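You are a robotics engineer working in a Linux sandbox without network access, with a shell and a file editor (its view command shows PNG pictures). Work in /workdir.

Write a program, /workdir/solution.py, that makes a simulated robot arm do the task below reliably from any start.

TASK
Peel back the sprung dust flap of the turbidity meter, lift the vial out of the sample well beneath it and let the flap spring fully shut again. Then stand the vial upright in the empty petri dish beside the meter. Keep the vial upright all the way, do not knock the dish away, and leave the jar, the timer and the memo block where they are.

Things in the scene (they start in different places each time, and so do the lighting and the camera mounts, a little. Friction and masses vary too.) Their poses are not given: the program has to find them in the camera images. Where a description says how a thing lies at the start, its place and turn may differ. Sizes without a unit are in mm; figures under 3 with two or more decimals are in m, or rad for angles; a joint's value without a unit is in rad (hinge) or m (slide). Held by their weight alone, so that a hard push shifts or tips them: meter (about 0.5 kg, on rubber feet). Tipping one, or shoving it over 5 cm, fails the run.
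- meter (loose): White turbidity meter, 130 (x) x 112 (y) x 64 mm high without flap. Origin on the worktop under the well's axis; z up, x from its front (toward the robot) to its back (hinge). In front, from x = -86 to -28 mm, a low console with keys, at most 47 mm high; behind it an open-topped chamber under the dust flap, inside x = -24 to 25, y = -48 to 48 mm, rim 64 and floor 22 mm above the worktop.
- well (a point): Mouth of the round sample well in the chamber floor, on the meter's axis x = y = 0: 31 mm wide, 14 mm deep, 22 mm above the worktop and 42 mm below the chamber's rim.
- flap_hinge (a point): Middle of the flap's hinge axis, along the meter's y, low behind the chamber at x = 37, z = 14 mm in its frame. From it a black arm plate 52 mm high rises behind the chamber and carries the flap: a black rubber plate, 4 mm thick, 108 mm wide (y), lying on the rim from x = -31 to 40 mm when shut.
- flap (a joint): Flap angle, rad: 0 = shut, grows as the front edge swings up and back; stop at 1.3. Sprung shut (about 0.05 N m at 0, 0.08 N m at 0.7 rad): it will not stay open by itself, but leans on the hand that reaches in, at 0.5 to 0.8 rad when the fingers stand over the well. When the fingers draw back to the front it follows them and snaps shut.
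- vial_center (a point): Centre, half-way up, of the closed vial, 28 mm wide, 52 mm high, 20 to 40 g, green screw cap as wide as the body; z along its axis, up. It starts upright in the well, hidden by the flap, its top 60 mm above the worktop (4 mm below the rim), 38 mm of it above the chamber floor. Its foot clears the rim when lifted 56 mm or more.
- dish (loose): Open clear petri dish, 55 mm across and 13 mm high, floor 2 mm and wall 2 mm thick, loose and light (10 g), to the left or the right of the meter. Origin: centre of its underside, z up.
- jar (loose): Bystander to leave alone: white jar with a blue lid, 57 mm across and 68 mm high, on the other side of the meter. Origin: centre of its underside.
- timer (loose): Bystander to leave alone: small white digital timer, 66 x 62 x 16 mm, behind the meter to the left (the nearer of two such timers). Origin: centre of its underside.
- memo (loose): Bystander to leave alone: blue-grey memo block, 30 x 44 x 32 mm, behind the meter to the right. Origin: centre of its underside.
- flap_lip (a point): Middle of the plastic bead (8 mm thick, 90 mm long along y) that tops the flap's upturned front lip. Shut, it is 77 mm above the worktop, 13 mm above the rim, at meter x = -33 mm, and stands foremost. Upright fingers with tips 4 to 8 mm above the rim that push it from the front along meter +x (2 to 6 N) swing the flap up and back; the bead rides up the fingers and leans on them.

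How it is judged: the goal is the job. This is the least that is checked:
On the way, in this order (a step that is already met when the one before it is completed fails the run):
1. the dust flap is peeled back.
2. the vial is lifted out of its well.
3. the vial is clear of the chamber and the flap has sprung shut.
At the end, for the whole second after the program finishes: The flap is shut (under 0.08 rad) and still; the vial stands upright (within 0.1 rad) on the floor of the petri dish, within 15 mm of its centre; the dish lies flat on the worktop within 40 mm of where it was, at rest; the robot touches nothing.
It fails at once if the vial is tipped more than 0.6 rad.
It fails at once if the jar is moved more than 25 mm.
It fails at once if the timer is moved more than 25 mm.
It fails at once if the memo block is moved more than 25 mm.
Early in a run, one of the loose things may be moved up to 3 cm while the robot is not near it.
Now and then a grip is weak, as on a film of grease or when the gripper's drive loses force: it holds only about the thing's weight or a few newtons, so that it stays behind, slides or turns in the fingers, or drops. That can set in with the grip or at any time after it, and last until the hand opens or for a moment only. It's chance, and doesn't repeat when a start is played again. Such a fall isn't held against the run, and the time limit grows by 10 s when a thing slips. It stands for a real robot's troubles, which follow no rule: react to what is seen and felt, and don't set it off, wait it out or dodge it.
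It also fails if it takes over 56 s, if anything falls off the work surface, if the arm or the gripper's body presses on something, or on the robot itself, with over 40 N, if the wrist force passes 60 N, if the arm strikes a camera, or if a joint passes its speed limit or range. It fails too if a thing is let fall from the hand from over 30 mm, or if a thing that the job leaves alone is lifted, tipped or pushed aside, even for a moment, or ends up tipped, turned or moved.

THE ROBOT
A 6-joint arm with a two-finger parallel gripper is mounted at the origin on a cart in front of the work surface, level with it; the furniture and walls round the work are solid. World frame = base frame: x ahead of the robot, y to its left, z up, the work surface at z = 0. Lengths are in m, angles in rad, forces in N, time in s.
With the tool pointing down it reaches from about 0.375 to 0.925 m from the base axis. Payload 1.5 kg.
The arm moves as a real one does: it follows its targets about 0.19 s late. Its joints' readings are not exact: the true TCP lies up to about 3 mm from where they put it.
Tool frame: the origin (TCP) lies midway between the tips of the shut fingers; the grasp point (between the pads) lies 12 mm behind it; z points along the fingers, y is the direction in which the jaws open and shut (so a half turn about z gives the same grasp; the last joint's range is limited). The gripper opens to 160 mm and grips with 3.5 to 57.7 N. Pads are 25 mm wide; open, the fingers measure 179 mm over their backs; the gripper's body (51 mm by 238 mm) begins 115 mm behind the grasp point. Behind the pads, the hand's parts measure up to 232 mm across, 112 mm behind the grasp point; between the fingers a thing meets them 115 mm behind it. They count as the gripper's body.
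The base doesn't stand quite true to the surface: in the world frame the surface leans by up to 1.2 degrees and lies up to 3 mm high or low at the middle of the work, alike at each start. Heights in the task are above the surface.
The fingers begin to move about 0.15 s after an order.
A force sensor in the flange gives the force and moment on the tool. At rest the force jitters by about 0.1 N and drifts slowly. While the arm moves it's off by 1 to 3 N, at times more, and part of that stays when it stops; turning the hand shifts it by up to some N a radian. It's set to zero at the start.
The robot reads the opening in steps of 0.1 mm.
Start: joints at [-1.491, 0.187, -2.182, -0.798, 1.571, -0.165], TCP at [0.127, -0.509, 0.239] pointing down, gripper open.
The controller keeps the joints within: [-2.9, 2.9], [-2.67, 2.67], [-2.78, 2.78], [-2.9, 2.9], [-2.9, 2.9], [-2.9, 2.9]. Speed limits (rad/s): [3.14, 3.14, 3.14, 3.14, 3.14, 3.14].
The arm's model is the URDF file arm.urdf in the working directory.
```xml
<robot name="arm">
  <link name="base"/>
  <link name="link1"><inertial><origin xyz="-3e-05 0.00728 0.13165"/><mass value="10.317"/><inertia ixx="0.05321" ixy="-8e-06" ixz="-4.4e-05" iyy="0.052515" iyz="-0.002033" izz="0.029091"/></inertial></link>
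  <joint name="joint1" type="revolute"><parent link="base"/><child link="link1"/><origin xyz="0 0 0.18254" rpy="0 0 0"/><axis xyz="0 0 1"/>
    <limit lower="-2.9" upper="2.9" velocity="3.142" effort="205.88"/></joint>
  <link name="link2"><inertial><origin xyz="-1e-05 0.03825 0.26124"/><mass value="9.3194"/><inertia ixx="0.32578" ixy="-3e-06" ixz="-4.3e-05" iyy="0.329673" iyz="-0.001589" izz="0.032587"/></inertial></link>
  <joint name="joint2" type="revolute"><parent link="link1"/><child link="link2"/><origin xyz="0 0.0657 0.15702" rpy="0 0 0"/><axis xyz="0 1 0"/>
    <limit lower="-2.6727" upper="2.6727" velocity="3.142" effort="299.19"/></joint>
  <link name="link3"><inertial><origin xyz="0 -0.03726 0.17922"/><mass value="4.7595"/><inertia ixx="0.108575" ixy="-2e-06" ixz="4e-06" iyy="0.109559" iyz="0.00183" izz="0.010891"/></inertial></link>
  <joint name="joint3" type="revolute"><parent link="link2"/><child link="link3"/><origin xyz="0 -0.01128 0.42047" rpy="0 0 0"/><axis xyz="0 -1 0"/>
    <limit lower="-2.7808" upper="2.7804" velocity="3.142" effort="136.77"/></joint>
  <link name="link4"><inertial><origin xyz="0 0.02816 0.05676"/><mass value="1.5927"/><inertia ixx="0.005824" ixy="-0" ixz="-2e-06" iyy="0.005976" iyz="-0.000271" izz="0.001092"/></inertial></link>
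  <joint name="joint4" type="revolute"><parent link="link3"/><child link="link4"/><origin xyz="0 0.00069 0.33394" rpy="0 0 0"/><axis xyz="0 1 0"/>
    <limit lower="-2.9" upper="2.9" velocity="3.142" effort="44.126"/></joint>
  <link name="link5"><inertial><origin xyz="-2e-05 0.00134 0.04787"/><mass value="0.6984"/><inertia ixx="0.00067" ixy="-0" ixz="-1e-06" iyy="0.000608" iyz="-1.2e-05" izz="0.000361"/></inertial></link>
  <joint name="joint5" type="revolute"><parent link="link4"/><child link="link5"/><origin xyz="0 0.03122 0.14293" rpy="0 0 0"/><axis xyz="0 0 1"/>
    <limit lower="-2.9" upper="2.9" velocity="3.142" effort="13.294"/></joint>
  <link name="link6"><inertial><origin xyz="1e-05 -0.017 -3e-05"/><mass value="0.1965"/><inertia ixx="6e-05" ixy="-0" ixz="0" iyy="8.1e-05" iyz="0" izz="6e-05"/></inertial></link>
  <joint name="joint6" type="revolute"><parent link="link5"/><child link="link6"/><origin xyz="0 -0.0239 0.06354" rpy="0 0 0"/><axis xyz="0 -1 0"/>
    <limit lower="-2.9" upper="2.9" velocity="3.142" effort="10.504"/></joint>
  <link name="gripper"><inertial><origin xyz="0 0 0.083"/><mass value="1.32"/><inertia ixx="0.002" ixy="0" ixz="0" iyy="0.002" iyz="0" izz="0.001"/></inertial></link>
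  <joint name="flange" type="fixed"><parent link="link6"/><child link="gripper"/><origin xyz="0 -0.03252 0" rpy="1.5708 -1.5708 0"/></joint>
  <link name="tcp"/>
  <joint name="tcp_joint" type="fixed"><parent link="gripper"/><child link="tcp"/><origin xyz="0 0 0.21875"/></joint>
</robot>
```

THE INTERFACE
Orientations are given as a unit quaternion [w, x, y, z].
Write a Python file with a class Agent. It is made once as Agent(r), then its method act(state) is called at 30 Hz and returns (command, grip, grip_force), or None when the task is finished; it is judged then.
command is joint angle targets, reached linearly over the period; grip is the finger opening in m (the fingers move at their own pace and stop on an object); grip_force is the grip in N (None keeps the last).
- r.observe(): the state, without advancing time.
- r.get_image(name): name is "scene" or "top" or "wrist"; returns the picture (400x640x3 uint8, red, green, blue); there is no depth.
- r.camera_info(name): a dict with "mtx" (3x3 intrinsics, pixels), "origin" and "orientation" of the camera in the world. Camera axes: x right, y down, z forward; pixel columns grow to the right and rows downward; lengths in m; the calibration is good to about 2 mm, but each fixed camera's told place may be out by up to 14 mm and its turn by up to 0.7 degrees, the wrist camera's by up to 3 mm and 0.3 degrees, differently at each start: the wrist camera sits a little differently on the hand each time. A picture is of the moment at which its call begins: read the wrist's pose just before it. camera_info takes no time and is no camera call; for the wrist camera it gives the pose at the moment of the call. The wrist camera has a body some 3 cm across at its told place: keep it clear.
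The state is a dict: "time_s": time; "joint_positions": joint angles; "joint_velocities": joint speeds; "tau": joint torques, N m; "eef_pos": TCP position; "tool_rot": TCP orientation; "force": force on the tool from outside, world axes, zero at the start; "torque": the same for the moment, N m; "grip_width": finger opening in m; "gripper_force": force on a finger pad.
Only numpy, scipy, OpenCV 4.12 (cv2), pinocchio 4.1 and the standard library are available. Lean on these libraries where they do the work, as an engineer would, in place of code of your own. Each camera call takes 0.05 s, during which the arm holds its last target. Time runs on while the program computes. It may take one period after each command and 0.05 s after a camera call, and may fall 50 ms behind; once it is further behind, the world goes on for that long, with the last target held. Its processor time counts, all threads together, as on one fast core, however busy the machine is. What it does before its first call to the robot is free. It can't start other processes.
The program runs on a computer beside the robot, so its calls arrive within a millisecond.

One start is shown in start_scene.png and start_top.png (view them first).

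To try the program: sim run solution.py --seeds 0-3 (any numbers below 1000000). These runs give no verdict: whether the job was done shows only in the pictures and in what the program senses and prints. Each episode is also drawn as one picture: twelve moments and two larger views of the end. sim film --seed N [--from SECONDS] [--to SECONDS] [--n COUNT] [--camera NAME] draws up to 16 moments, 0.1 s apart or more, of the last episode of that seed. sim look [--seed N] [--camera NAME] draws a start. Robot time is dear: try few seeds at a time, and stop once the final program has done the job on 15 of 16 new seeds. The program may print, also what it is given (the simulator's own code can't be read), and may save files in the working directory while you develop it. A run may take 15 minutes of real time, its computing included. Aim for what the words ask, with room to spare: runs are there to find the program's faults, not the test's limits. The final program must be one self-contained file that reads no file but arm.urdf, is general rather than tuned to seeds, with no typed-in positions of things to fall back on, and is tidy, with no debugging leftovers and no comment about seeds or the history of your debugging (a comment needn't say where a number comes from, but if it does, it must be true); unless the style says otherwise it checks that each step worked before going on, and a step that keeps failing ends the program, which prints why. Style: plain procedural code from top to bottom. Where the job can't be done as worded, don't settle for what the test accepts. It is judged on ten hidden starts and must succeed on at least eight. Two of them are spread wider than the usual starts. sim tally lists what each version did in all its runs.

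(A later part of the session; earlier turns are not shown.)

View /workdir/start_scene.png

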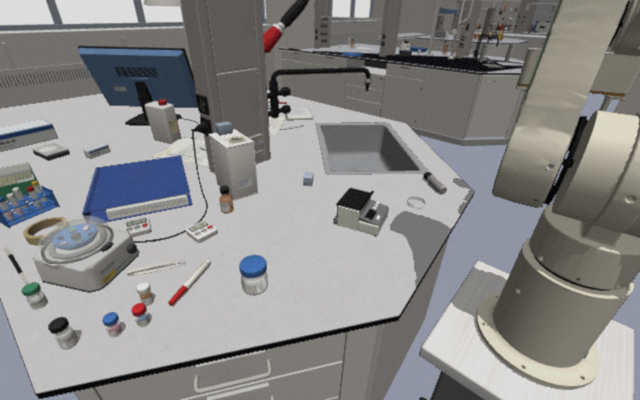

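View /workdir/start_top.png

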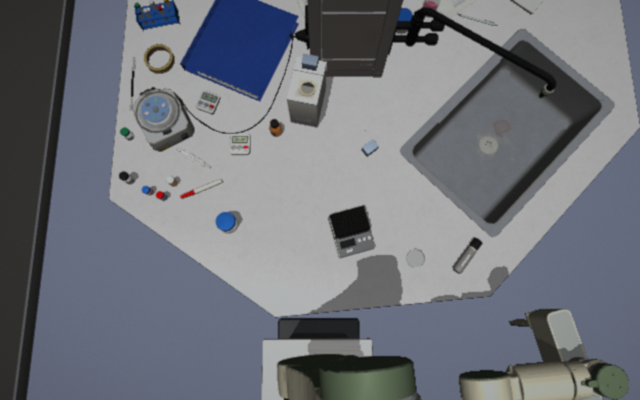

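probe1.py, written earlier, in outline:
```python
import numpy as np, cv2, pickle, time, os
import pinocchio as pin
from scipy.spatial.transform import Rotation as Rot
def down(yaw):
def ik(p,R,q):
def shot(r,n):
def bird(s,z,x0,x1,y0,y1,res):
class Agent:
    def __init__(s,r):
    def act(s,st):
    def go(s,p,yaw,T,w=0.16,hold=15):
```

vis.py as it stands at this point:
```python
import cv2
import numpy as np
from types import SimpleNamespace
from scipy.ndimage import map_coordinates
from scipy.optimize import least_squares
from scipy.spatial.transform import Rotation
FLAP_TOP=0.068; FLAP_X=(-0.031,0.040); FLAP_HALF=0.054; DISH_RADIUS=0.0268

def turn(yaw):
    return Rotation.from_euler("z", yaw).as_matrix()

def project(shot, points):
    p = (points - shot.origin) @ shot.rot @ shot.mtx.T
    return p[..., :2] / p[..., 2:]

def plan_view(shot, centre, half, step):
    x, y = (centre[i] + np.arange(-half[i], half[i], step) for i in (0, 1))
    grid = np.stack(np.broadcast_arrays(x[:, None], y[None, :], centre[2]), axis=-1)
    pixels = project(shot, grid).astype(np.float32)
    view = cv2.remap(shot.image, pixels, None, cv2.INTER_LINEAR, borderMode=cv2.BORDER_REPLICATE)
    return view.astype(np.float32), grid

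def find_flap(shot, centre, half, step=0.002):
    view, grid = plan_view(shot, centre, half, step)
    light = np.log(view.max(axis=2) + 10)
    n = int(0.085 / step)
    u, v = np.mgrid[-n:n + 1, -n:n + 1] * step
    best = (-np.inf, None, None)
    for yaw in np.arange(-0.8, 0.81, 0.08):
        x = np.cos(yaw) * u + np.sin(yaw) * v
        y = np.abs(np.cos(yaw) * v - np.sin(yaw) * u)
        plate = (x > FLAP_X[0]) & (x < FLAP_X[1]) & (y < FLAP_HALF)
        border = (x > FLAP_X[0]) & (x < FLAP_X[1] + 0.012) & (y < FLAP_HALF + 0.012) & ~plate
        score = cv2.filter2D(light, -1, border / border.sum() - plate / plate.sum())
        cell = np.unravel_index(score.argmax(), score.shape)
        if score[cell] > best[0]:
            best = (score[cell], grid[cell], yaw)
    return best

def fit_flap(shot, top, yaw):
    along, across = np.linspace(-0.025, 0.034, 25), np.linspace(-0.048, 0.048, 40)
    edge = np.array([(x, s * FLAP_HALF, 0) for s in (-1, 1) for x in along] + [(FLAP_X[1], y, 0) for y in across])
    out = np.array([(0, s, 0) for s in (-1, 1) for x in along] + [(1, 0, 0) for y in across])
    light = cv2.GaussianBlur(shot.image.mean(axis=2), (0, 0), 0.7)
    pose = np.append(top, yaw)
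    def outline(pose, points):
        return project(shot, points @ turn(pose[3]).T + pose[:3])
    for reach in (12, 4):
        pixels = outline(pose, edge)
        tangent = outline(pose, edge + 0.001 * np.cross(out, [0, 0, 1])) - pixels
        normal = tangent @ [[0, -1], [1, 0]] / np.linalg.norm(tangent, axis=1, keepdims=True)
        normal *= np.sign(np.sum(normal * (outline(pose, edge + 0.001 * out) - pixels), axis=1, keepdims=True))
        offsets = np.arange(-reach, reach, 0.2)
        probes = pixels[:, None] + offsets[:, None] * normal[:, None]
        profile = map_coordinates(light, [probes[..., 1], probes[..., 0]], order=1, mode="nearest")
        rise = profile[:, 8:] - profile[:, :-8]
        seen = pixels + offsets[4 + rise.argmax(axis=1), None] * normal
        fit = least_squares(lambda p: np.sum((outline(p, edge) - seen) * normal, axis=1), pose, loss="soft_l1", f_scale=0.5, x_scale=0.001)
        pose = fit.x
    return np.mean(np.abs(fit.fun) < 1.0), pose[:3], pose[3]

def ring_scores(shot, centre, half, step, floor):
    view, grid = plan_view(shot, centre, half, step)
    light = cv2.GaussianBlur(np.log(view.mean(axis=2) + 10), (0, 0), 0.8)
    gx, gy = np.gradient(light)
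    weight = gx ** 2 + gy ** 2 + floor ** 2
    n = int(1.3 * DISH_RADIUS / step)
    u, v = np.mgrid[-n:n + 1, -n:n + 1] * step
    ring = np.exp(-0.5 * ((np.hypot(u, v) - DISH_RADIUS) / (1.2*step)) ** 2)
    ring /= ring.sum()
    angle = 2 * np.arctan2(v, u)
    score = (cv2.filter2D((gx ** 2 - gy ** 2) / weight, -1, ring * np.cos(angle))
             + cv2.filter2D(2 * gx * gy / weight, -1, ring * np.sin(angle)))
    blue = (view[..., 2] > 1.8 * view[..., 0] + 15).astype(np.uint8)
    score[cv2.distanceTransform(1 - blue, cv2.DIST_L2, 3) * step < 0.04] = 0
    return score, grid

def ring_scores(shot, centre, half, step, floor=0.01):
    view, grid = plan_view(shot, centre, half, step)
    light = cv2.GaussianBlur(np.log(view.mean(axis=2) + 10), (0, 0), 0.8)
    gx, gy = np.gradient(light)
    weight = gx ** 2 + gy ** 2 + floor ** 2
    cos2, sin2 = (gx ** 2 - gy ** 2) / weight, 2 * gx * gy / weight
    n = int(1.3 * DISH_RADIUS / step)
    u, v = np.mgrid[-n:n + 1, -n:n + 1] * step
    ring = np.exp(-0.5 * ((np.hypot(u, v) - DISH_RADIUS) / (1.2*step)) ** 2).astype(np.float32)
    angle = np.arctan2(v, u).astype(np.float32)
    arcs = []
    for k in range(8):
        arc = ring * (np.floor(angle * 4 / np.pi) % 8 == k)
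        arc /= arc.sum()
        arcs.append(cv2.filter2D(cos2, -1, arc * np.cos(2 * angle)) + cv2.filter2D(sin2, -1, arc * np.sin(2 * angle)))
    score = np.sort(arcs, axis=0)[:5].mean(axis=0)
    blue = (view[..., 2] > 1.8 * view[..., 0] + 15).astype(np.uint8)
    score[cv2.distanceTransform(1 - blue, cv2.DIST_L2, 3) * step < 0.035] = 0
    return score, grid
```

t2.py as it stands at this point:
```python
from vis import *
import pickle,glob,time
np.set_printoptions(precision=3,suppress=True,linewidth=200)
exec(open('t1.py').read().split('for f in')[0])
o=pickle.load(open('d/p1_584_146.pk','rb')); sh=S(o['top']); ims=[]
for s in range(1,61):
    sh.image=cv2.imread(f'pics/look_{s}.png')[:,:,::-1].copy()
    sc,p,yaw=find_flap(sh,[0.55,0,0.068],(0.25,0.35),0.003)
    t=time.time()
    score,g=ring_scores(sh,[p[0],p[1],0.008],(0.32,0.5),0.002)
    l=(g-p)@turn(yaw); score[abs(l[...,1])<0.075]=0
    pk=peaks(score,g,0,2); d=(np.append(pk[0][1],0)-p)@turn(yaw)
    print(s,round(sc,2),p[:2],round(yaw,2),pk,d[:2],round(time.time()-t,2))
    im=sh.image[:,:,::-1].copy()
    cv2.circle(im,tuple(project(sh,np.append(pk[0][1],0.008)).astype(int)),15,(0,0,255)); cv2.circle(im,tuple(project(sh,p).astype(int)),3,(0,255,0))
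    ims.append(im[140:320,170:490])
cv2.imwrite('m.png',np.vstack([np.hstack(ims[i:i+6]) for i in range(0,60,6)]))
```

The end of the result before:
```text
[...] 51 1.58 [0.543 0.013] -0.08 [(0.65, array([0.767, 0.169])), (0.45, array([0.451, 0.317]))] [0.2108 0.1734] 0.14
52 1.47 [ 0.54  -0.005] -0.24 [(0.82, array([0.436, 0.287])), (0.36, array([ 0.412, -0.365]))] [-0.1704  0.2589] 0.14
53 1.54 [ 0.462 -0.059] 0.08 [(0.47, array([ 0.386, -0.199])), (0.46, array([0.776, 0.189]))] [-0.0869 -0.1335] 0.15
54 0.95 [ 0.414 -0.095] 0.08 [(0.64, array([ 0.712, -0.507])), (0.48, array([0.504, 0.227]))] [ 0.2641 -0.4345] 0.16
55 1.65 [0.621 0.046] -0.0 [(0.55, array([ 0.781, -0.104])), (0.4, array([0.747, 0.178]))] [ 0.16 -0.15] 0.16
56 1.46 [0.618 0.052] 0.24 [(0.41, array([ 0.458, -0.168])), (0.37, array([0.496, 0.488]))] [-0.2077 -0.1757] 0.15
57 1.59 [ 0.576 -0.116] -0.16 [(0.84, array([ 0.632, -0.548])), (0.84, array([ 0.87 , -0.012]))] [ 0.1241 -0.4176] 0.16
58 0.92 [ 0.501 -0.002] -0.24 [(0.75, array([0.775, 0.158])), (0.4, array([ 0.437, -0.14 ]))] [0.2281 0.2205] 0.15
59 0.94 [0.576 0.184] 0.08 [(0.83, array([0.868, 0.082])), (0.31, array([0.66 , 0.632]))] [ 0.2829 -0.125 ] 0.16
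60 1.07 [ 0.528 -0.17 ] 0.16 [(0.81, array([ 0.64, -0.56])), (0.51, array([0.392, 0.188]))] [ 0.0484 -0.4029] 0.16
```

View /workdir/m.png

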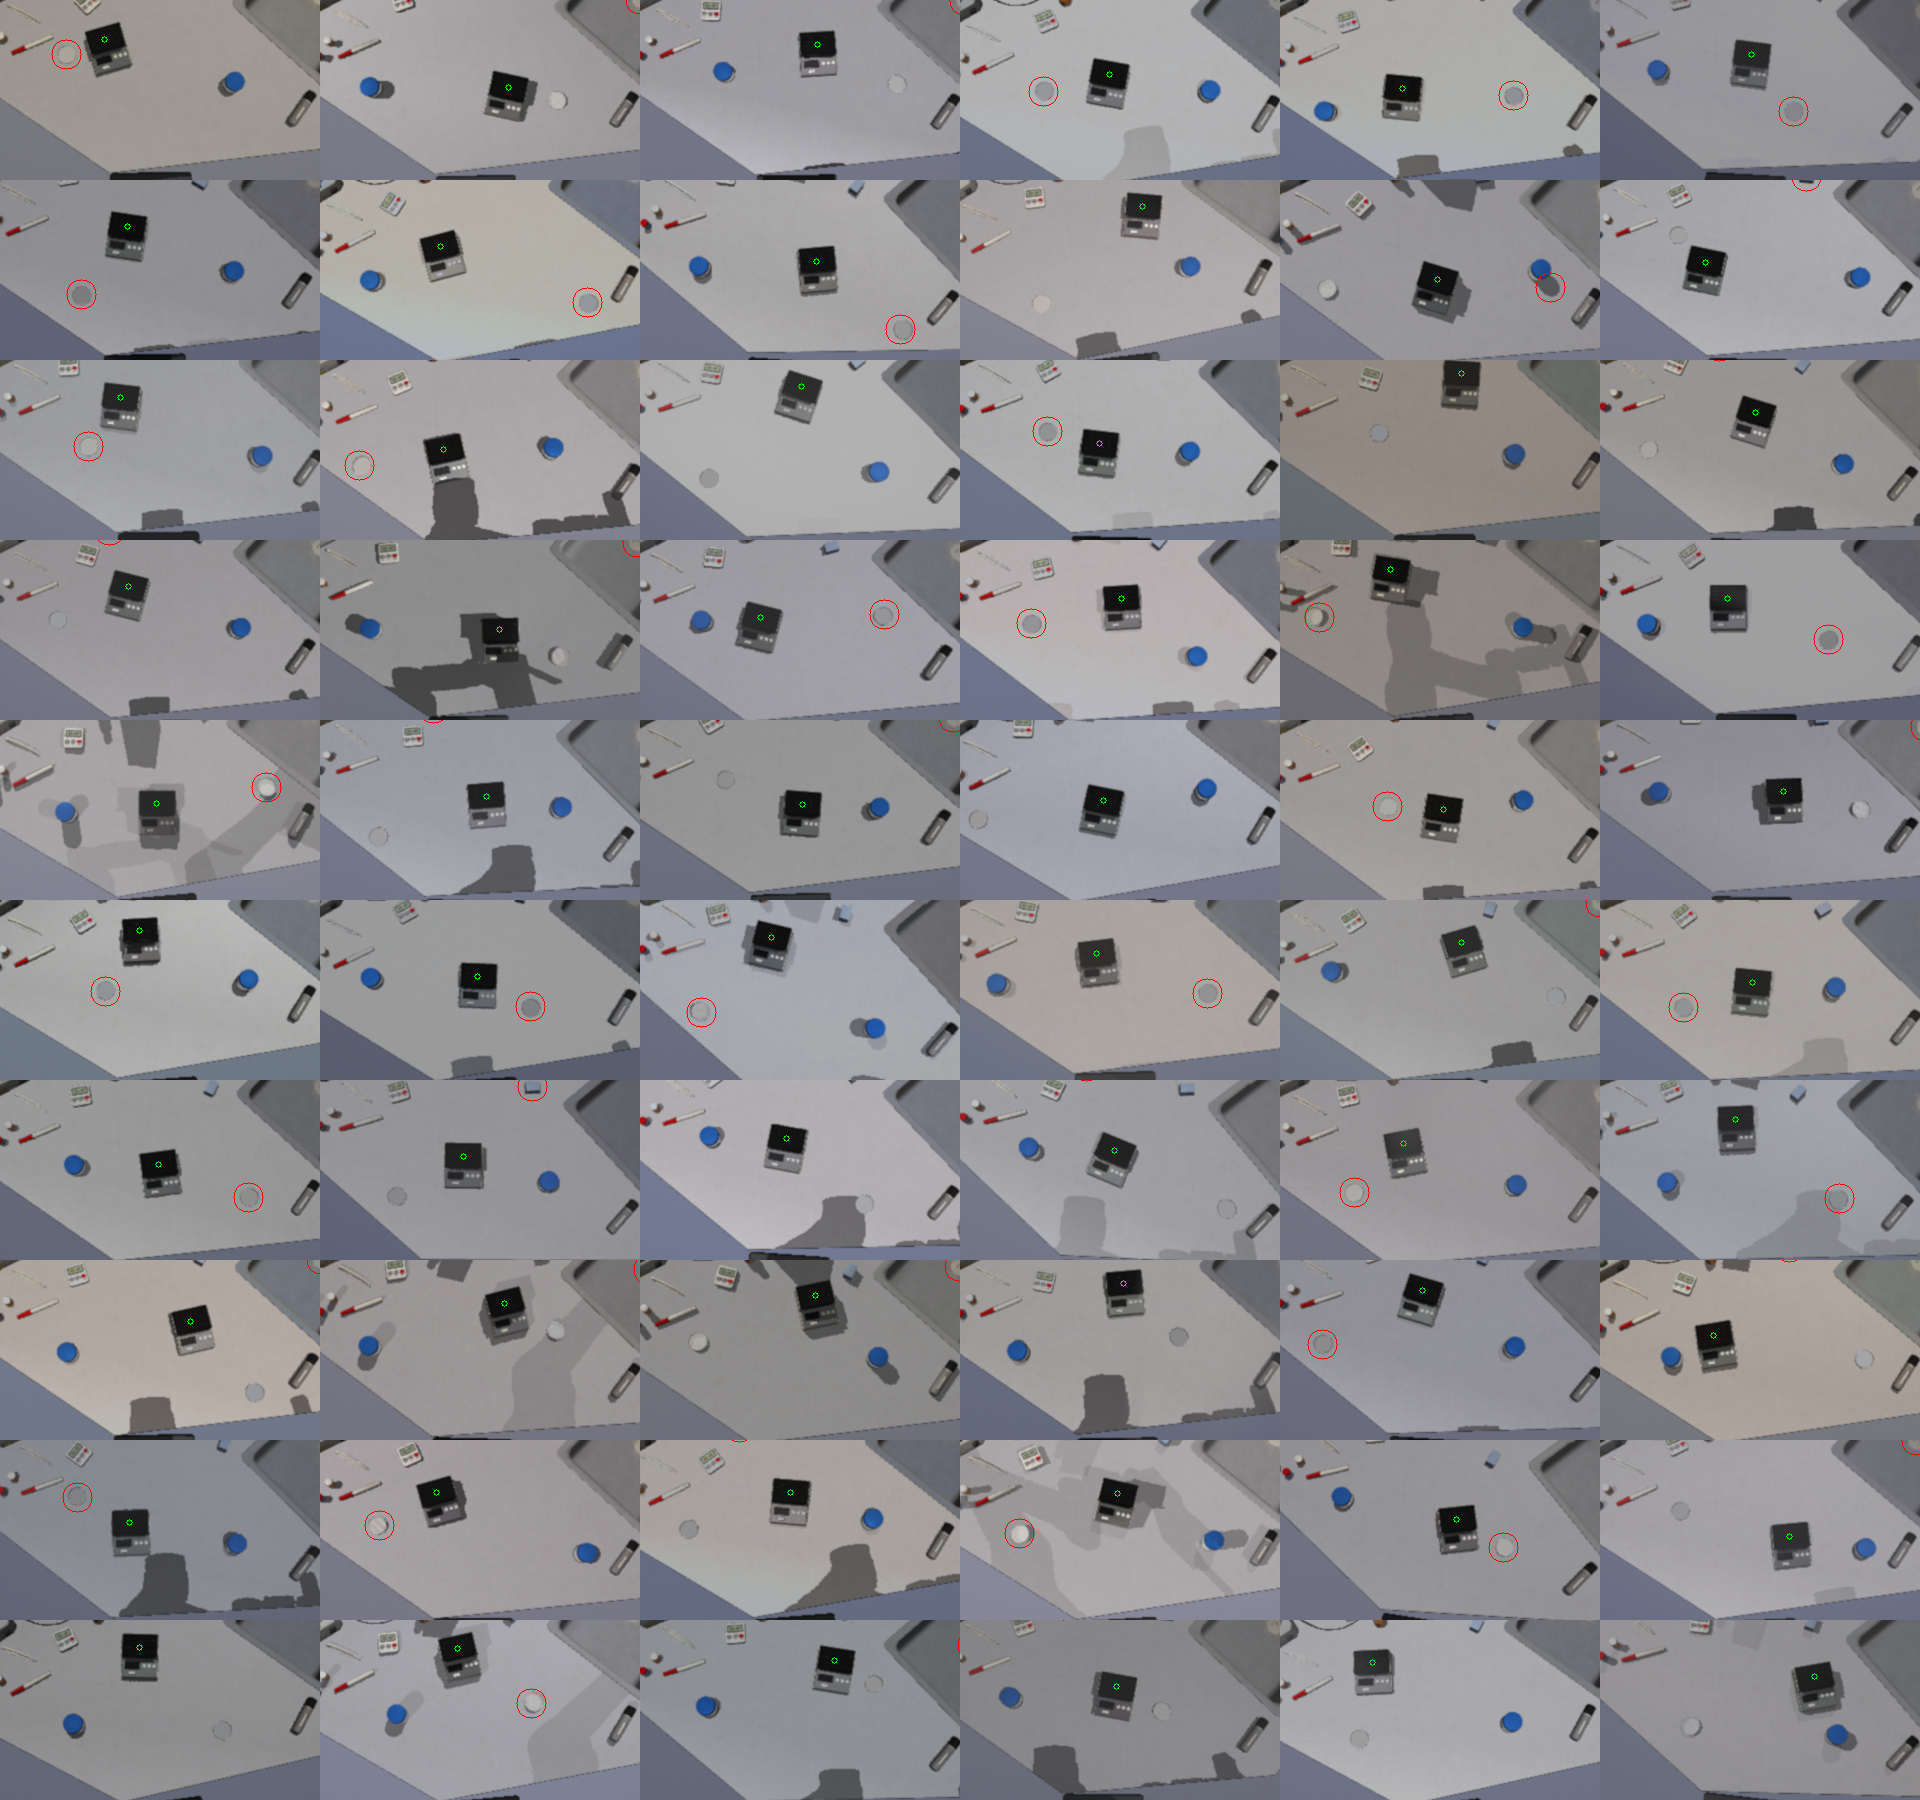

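```bash
cd /workdir; cat > t3.py <<'E'
from probe1 import *
q=np.array([0,0.187,-2.182,-0.798,1.571,0])
for z in [0.02,0.07,0.1,0.15,0.25]:
  print(z,[ (r,round(float(ik([r,0,z],down(0),q)[2]),2)) for r in [0.34,0.36,0.37,0.38,0.39,0.4]], ik([0.38,0,z],down(0),q))
E
python3 t3.py
cat > solution.py <<'E'
"""Take the vial from under the turbidity meter's flap and stand it in the petri dish."""
from types import SimpleNamespace

import cv2
import numpy as np
import pinocchio as pin
from scipy.ndimage import map_coordinates
from scipy.optimize import least_squares
from scipy.spatial.transform import Rotation

PERIOD = 1 / 30
UP = np.array([0.0, 0.0, 1.0])
RIM = 0.064
FLAP_TOP = 0.068
FLAP_X = (-0.031, 0.040)
FLAP_HALF = 0.054
DISH_RADIUS = 0.0268
NEAR_REACH = 0.382
JAWS_WIDE = 0.160
JAWS_READY = 0.050
GRIP_FORCE = 25.0

MODEL = pin.buildModelFromUrdf("arm.urdf")
DATA = MODEL.createData()
TCP = MODEL.getFrameId("tcp")
cv2.setNumThreads(1)


class Stop(Exception):
    pass

def note(arm, *a):
    print(round(arm.state["time_s"], 2), *a)

def turn(yaw):
    return Rotation.from_euler("z", yaw).as_matrix()


def take(arm, name):
    info = arm.robot.camera_info(name)
    rot = Rotation.from_quat(info["orientation"], scalar_first=True).as_matrix()
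    return SimpleNamespace(mtx=info["mtx"], origin=info["origin"], rot=rot, image=arm.robot.get_image(name))

E
python3 - <<'E'
v=open('/workdir/vis.py').read()
a=v[v.index('def project'):v.index('def ring_scores')]
open('/workdir/solution.py','a').write(a)
E
cat >> solution.py <<'E'

def find_rings(shot, centre, half, step):
    view, grid = plan_view(shot, centre, half, step)
    light = cv2.GaussianBlur(np.log(view.mean(axis=2) + 10), (0, 0), 0.8)
    gx, gy = np.gradient(light)
    weight = gx ** 2 + gy ** 2 + 0.01 ** 2
    cos2, sin2 = (gx ** 2 - gy ** 2) / weight, 2 * gx * gy / weight
    n = int(1.3 * DISH_RADIUS / step)
    u, v = np.mgrid[-n:n + 1, -n:n + 1] * step
    ring = np.exp(-0.5 * ((np.hypot(u, v) - DISH_RADIUS) / (1.2 * step)) ** 2)
    angle = np.arctan2(v, u)
    arcs = []
    for k in range(8):
        arc = ring * (np.floor(angle * 4 / np.pi) % 8 == k)
        arc /= arc.sum()
        arcs.append(cv2.filter2D(cos2, -1, arc * np.cos(2 * angle)) + cv2.filter2D(sin2, -1, arc * np.sin(2 * angle)))
    score = np.sort(arcs, axis=0)[:5].mean(axis=0)
    tint = cv2.blur(np.log((view[..., 2] + 20) / (view[..., 0] + 20)), (n, n))
    tint -= np.median(tint)
    score[np.abs(tint) > 0.15] = 0
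    score[cv2.distanceTransform((tint < 0.7).astype(np.uint8), cv2.DIST_L2, 3) * step < 0.08] = 0
    return score, grid


def dish_candidates(shot, flap, yaw):
    score, grid = find_rings(shot, (0.44, 0.0, 0.008), (0.24, 0.48), 0.002)
    score[np.abs((grid - flap) @ turn(yaw))[..., 1] < 0.075] = 0
    found = []
    for _ in range(4):
        found.append(grid[np.unravel_index(score.argmax(), score.shape)])
        score[np.linalg.norm(grid - found[-1], axis=2) < 0.05] = -1
    return found


def find_dish(shot, guess):
    score, grid = find_rings(shot, guess, (0.085, 0.085), 0.001)
    cell = np.unravel_index(score.argmax(), score.shape)
    return score[cell], grid[cell]


def solve(q, pos, yaw):
    radius = np.hypot(*pos[:2])
    lean = Rotation.from_rotvec(max(NEAR_REACH - radius, 0) / 0.27 * np.cross(UP, pos) / radius)
    goal = pin.SE3(lean.as_matrix() @ turn(yaw) @ np.diag([1.0, -1.0, -1.0]), pos)
    for _ in range(20):
        pin.framesForwardKinematics(MODEL, DATA, q)
        error = pin.log6(DATA.oMf[TCP].actInv(goal)).vector
        if np.linalg.norm(error) < 1e-5:
            return q
        q = q + np.linalg.solve(pin.computeFrameJacobian(MODEL, DATA, q, TCP), error)
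    raise Stop(f"the arm cannot reach {pos.round(3)}")


def aim(arm, pos, yaw):
    arm.q, arm.pos, arm.yaw = solve(arm.q, pos, yaw), pos, yaw
    yield


def wait(seconds):
    for _ in range(round(seconds / PERIOD)):
        yield


def settle(arm):
    yield from wait(0.25)
    for _ in range(20):
        if np.linalg.norm(arm.state["eef_pos"] - arm.pos) < 0.001 and np.abs(arm.state["joint_velocities"]).max() < 0.015:
            return
        yield


def move(arm, pos, yaw, speed):
    ends = np.array([(np.hypot(*p[:2]), np.arctan2(p[1], p[0]), p[2], a) for p, a in ((arm.pos, arm.yaw), (pos, yaw))])
    distance = np.linalg.norm(pos - arm.pos)
    steps = int(max(distance / speed, 1.6 * np.sqrt(distance), abs(yaw - arm.yaw) / 1.0, 0.2) / PERIOD)
    for u in np.linspace(0, 1, steps + 1)[1:]:
        radius, bearing, z, heading = ends[0] + (ends[1] - ends[0]) * (1 - np.cos(np.pi * u)) / 2
        yield from aim(arm, np.array([radius * np.cos(bearing), radius * np.sin(bearing), z]), heading)


def mean_force(arm, count=6):
    total = np.zeros(3)
    for _ in range(count):
        yield
        total += arm.state["force"]
    return total / count


def touch_down(arm, lowest, speed, force):
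    rest = yield from mean_force(arm)
    while arm.pos[2] > lowest:
        yield from aim(arm, arm.pos - UP * speed * PERIOD, arm.yaw)
        if arm.state["force"][2] - rest[2] > force:
            height = arm.state["eef_pos"][2]
            yield from aim(arm, np.append(arm.pos[:2], height), arm.yaw)
            return height
    return None


def view_from(arm, point, yaw, height):
    pos = np.append(point[:2], height) - turn(yaw) @ [0.06, 0, 0]
    pos[:2] *= max(1, NEAR_REACH / np.hypot(*pos[:2]))
    yield from move(arm, pos, yaw, 0.45)
    yield from settle(arm)
    return take(arm, "wrist")


def job(arm):
    shot = take(arm, "top")
    score, flap, yaw = find_flap(shot, (0.55, 0.0, FLAP_TOP), (0.25, 0.35), 0.003)
    note(arm, "top", score, flap, yaw)
    for guess in dish_candidates(shot, flap, yaw):
        shot = yield from view_from(arm, guess, 0.5 * np.arctan2(guess[1], guess[0]), 0.14)
        score, dish = find_dish(shot, guess)
        note(arm, "dish", guess, score, dish)
        if score > 0.3:
            break
    for _ in range(2):
        shot = yield from view_from(arm, flap, yaw, 0.12)
        score, flap, yaw = find_flap(shot, flap, (0.12, 0.12))
        fit, flap, yaw = fit_flap(shot, flap, yaw)
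        note(arm, "flap", score, fit, flap, yaw)
    arm.opening = JAWS_READY
    meter = flap - UP * FLAP_TOP
    at = lambda x, y, z: meter + turn(yaw) @ [x, y, z]
    yield from move(arm, at(0.008, 0, FLAP_TOP + 0.02), yaw, 0.2)
    yield from move(arm, at(0.008, 0, FLAP_TOP + 0.008), yaw, 0.2)
    yield from settle(arm)
    z = yield from touch_down(arm, flap[2] - 0.008, 0.008, 2.5)
    note(arm, "touch", z, z - flap[2])
    meter[2] = z - FLAP_TOP
    yield from move(arm, at(0.004, 0, 0.095), yaw, 0.2)
    yield from move(arm, at(-0.060, 0, 0.095), yaw, 0.2)
    yield from move(arm, at(-0.060, 0, RIM + 0.006), yaw, 0.2)
    yield from settle(arm)
    take(arm, "wrist")
    note(arm, "push")
    yield from move(arm, at(0.002, 0, RIM + 0.006), yaw, 0.04)
    yield from settle(arm)
    take(arm, "wrist")
    note(arm, "down")
    yield from move(arm, at(0.002, 0, 0.028), yaw, 0.05)
    yield from settle(arm)
    take(arm, "wrist")
    note(arm, "grip")
    arm.opening = 0.0
    yield from wait(0.8)
    take(arm, "wrist")
    note(arm, "lift")
    yield from move(arm, at(0.002, 0, 0.060), yaw, 0.05)
    take(arm, "wrist")
    yield from move(arm, at(0.002, 0, 0.094), yaw, 0.05)
    yield from settle(arm)
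    take(arm, "wrist")
    note(arm, "out")
    yield from move(arm, at(-0.062, 0, 0.094), yaw, 0.05)
    yield from settle(arm)
    take(arm, "wrist")
    note(arm, "carry")
    side = np.sign(((dish - meter) @ turn(yaw))[1])
    yield from move(arm, at(-0.062, side * 0.105, 0.094), yaw, 0.15)
    yield from move(arm, np.append(dish[:2], 0.07) - turn(yaw) @ [0.025, 0, 0], yaw, 0.15)
    yield from settle(arm)
    score, dish = find_dish(take(arm, "wrist"), dish)
    note(arm, "dish", score, dish)
    yield from move(arm, np.append(dish[:2], meter[2] + 0.05) + turn(yaw) @ [0.002, 0, 0], yaw, 0.15)
    yield from move(arm, arm.pos - UP * 0.018, yaw, 0.05)
    yield from settle(arm)
    take(arm, "wrist")
    z = yield from touch_down(arm, meter[2] + 0.012, 0.008, 2.5)
    note(arm, "placed", z - meter[2], z)
    yield from wait(0.2)
    arm.opening = JAWS_READY
    yield from wait(0.6)
    take(arm, "wrist")
    yield from move(arm, arm.pos + UP * 0.08, yaw, 0.15)
    yield from settle(arm)
    take(arm, "wrist")


class Agent:
    def __init__(self, r):
        state = r.observe()
        rot = Rotation.from_quat(state["tool_rot"], scalar_first=True).as_matrix()
        self.arm = SimpleNamespace(robot=r, state=state, q=state["joint_positions"], pos=state["eef_pos"],
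                                   yaw=np.arctan2(rot[1, 0], rot[0, 0]), opening=JAWS_WIDE, squeeze=GRIP_FORCE)
        self.steps = job(self.arm)

    def act(self, state):
        self.arm.state = state
        try:
            next(self.steps)
        except StopIteration:
            return None
        except Stop as reason:
            print("Stopped:", reason)
            return None
        return self.arm.q, self.arm.opening, self.arm.squeeze
E
cat > tail.py <<'E'

import pickle, os
np.set_printoptions(precision=4, suppress=True, linewidth=200)
_shots, _log = [], []
_take = take
def take(arm, name):
    st = arm.robot.observe()
    s = _take(arm, name); _shots.append(dict(vars(s), name=name, st=st)); return s
_Agent = Agent
class Agent(_Agent):
    def act(self, state):
        try:
            c = super().act(state)
        except Exception:
            import traceback; traceback.print_exc(); c = None
        _log.append((state, self.arm.pos.copy(), self.arm.opening))
        if c is None:
            k = "%d" % (abs(_log[0][0]["joint_positions"] @ [1, 3, 5, 7, 11, 13]) * 1e4 % 10000)
            print("saved", k)
            pickle.dump(dict(shots=_shots, log=_log), open(f"d/r_{k}.pk", "wb"))
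        return c
E
cat > dev.sh <<'E'
cat solution.py tail.py $2 > dev.py; sim run dev.py --seeds $1
E
cat > show.py <<'E'
import pickle,sys,cv2,numpy as np
o=pickle.load(open(f'd/r_{sys.argv[1]}.pk','rb'))
t0,t1=(float(sys.argv[2]),float(sys.argv[3])) if len(sys.argv)>2 else (0,99)
sh=[s for s in o['shots'] if t0<=s['st']['time_s']<=t1]
if len(sh)>20: sh=[sh[int(i)] for i in np.linspace(0,len(sh)-1,20)]
ims=[]
for s in sh:
    im=(255*(s['image'][:,80:560,::-1]/255.)**0.7).astype('u1').copy(); cv2.putText(im,'%.2f w%.1f z%.0f'%(s['st']['time_s'],s['st']['grip_width']*1e3,s['st']['eef_pos'][2]*1e3),(5,20),0,0.6,(0,255,255),2); ims.append(im)
while len(ims)%4: ims.append(ims[0]*0)
cv2.imwrite('m.png',np.vstack([np.hstack(ims[i:i+4]) for i in range(0,len(ims),4)]))
E
cat > lg.py <<'E'
import pickle,sys,numpy as np
np.set_printoptions(precision=1,suppress=True,linewidth=200,floatmode='fixed')
o=pickle.load(open(f'd/r_{sys.argv[1]}.pk','rb'))
for st,p,w in [l for l in o['log'] if float(sys.argv[2])<=l[0]['time_s']<=float(sys.argv[3])][::int(sys.argv[4])]:
    print('%.2f'%st['time_s'],p*1e3,st['eef_pos']*1e3,st['force'],'%.0f %.1f %.1f'%(w*1e3,st['grip_width']*1e3,st['gripper_force']))
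E
cat > t2b.py <<'E'
from solution import *
import pickle
o=pickle.load(open('d/p1_584_146.pk','rb'))['top']; sh=SimpleNamespace(origin=o['o'],rot=o['R'],mtx=o['K']); ims=[]
for s in range(1,61):
    sh.image=cv2.imread(f'pics/look_{s}.png')[:,:,::-1].copy()
    sc,p,yaw=find_flap(sh,[0.55,0,0.068],(0.25,0.35),0.003)
    im=sh.image[:,:,::-1].copy()
    for k,c in enumerate(dish_candidates(sh,p,yaw)[:2]):
        cv2.circle(im,tuple(project(sh,c).astype(int)),15,[(0,0,255),(0,255,255)][k],2-k)
    ims.append(im[140:320,170:490])
cv2.imwrite('m.png',np.vstack([np.hstack(ims[i:i+6]) for i in range(0,60,6)]))
E
python3 t2b.py
```

View /workdir/m.png

```text
0.02 [(0.34, -2.88), (0.36, -2.81), (0.37, -2.78), (0.38, -2.75), (0.39, -2.72), (0.4, -2.69)] [-0.2292  0.9851 -2.7501 -2.1645  1.5708 -0.2292]
0.07 [(0.34, -2.91), (0.36, -2.84), (0.37, -2.8), (0.38, -2.77), (0.39, -2.74), (0.4, -2.7)] [-0.2292  0.6984 -2.7686 -1.8962  1.5708 -0.2292]
0.1 [(0.34, -2.89), (0.36, -2.82), (0.37, -2.79), (0.38, -2.76), (0.39, -2.73), (0.4, -2.69)] [-0.2292  0.5101 -2.7567 -1.6961  1.5708 -0.2292]
0.15 [(0.34, -2.82), (0.36, -2.76), (0.37, -2.73), (0.38, -2.7), (0.39, -2.67), (0.4, -2.65)] [-0.2292  0.2124 -2.7028 -1.3444  1.5708 -0.2292]
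0.25 [(0.34, -2.59), (0.36, -2.55), (0.37, -2.53), (0.38, -2.51), (0.39, -2.49), (0.4, -2.47)] [-0.2292 -0.1949 -2.5127 -0.747   1.5708 -0.2292]
```

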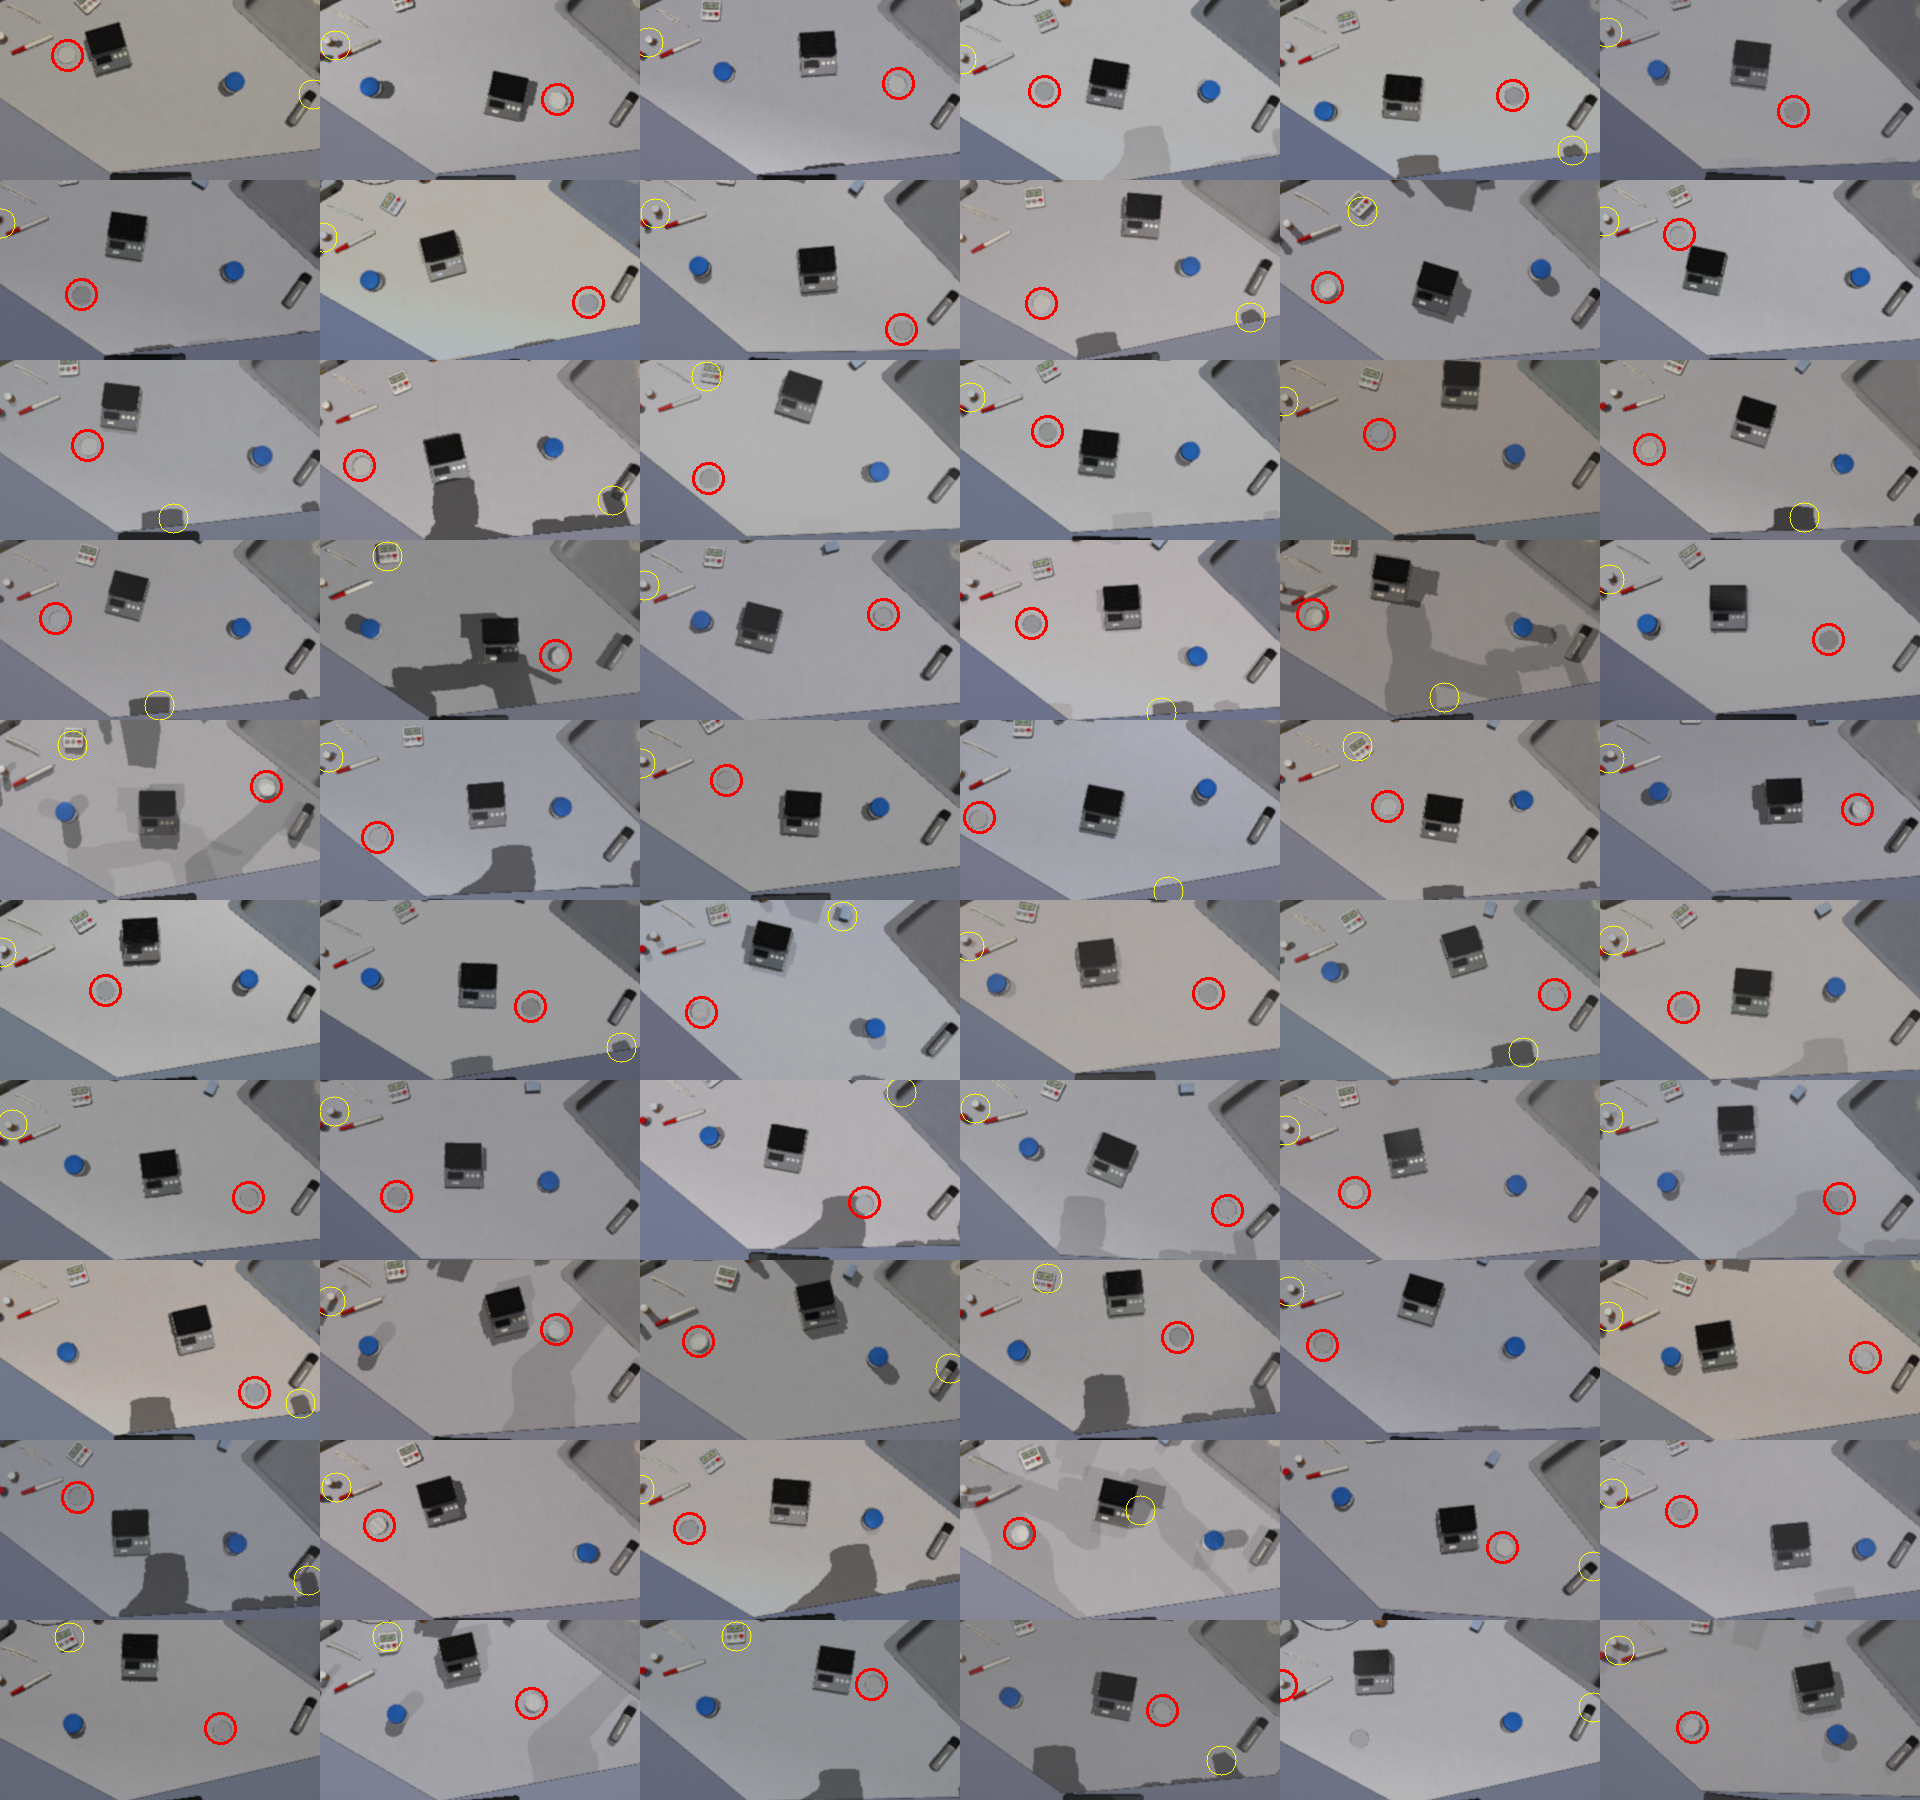

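```bash
cd /workdir; python3 - <<'E'
s=open('solution.py').read()
s=s.replace("""    score[np.abs((grid - flap) @ turn(yaw))[..., 1] < 0.075] = 0
""","""    local = (grid - flap) @ turn(yaw)
    score[(np.abs(local[..., 0] + 0.02) < 0.085) & (np.abs(local[..., 1]) < 0.075)] = 0
""")
open('solution.py','w').write(s)
E
sh dev.sh 1,11
```

```text
seed 1: ran (23.05 s, 0.13 s of it while the program computed)
  peaks (forces smoothed over 0.04 s; joint_speed as a share of its limit): {'wrist_N': 8.52, 'joint_speed': 0.48}
  printed:
    0.0 top 1.521105 [0.585 0.148 0.068] 0.23999999999999955
    2.65 dish [0.552 0.266 0.008] 0.4058432 [0.568 0.255 0.008]
    3.83 flap 1.1740757 1.0 [0.5982 0.131  0.0642] 0.266671755000335
    4.48 flap 1.2100009 1.0 [0.598  0.131  0.0644] 0.26698575884356074
    6.67 touch 0.0666334728285578 0.002240106404855738
    8.1 push
    9.95 down
    11.1 grip
    11.95 lift
    13.65 out
    15.23 carry
    16.75 dish 0.5644544 [0.568 0.255 0.008]
    19.68 placed 0.020224056006057513 0.018857528834615313
    saved 2722
seed 11: ran (24.07 s, 0.15 s of it while the program computed)
  peaks (forces smoothed over 0.04 s; joint_speed as a share of its limit): {'wrist_N': 10.64, 'joint_speed': 0.54}
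  printed:
    0.0 top 1.529805 [ 0.438 -0.008  0.068] -0.24000000000000032
    2.53 dish [0.412 0.316 0.008] 0.60946524 [0.431 0.318 0.008]
    3.95 flap 1.4162205 1.0 [ 0.4536 -0.0096  0.0625] -0.2863518178414817
    4.57 flap 1.4246695 1.0 [ 0.4537 -0.0094  0.0625] -0.28689727612947163
    6.55 touch 0.0664594189175165 0.003955011259683117
    8.02 push
    9.87 down
    11.02 grip
    11.87 lift
    13.57 out
    15.15 carry
    17.67 dish 0.6466069 [0.431 0.32  0.008]
    20.7 placed 0.019466890062157637 0.017926308979674132
    saved 2722
seed 1 drawn, picture: /workdir/pics/film_6_1.png
seed 11 drawn, picture: /workdir/pics/film_6_11.png
2 run
```

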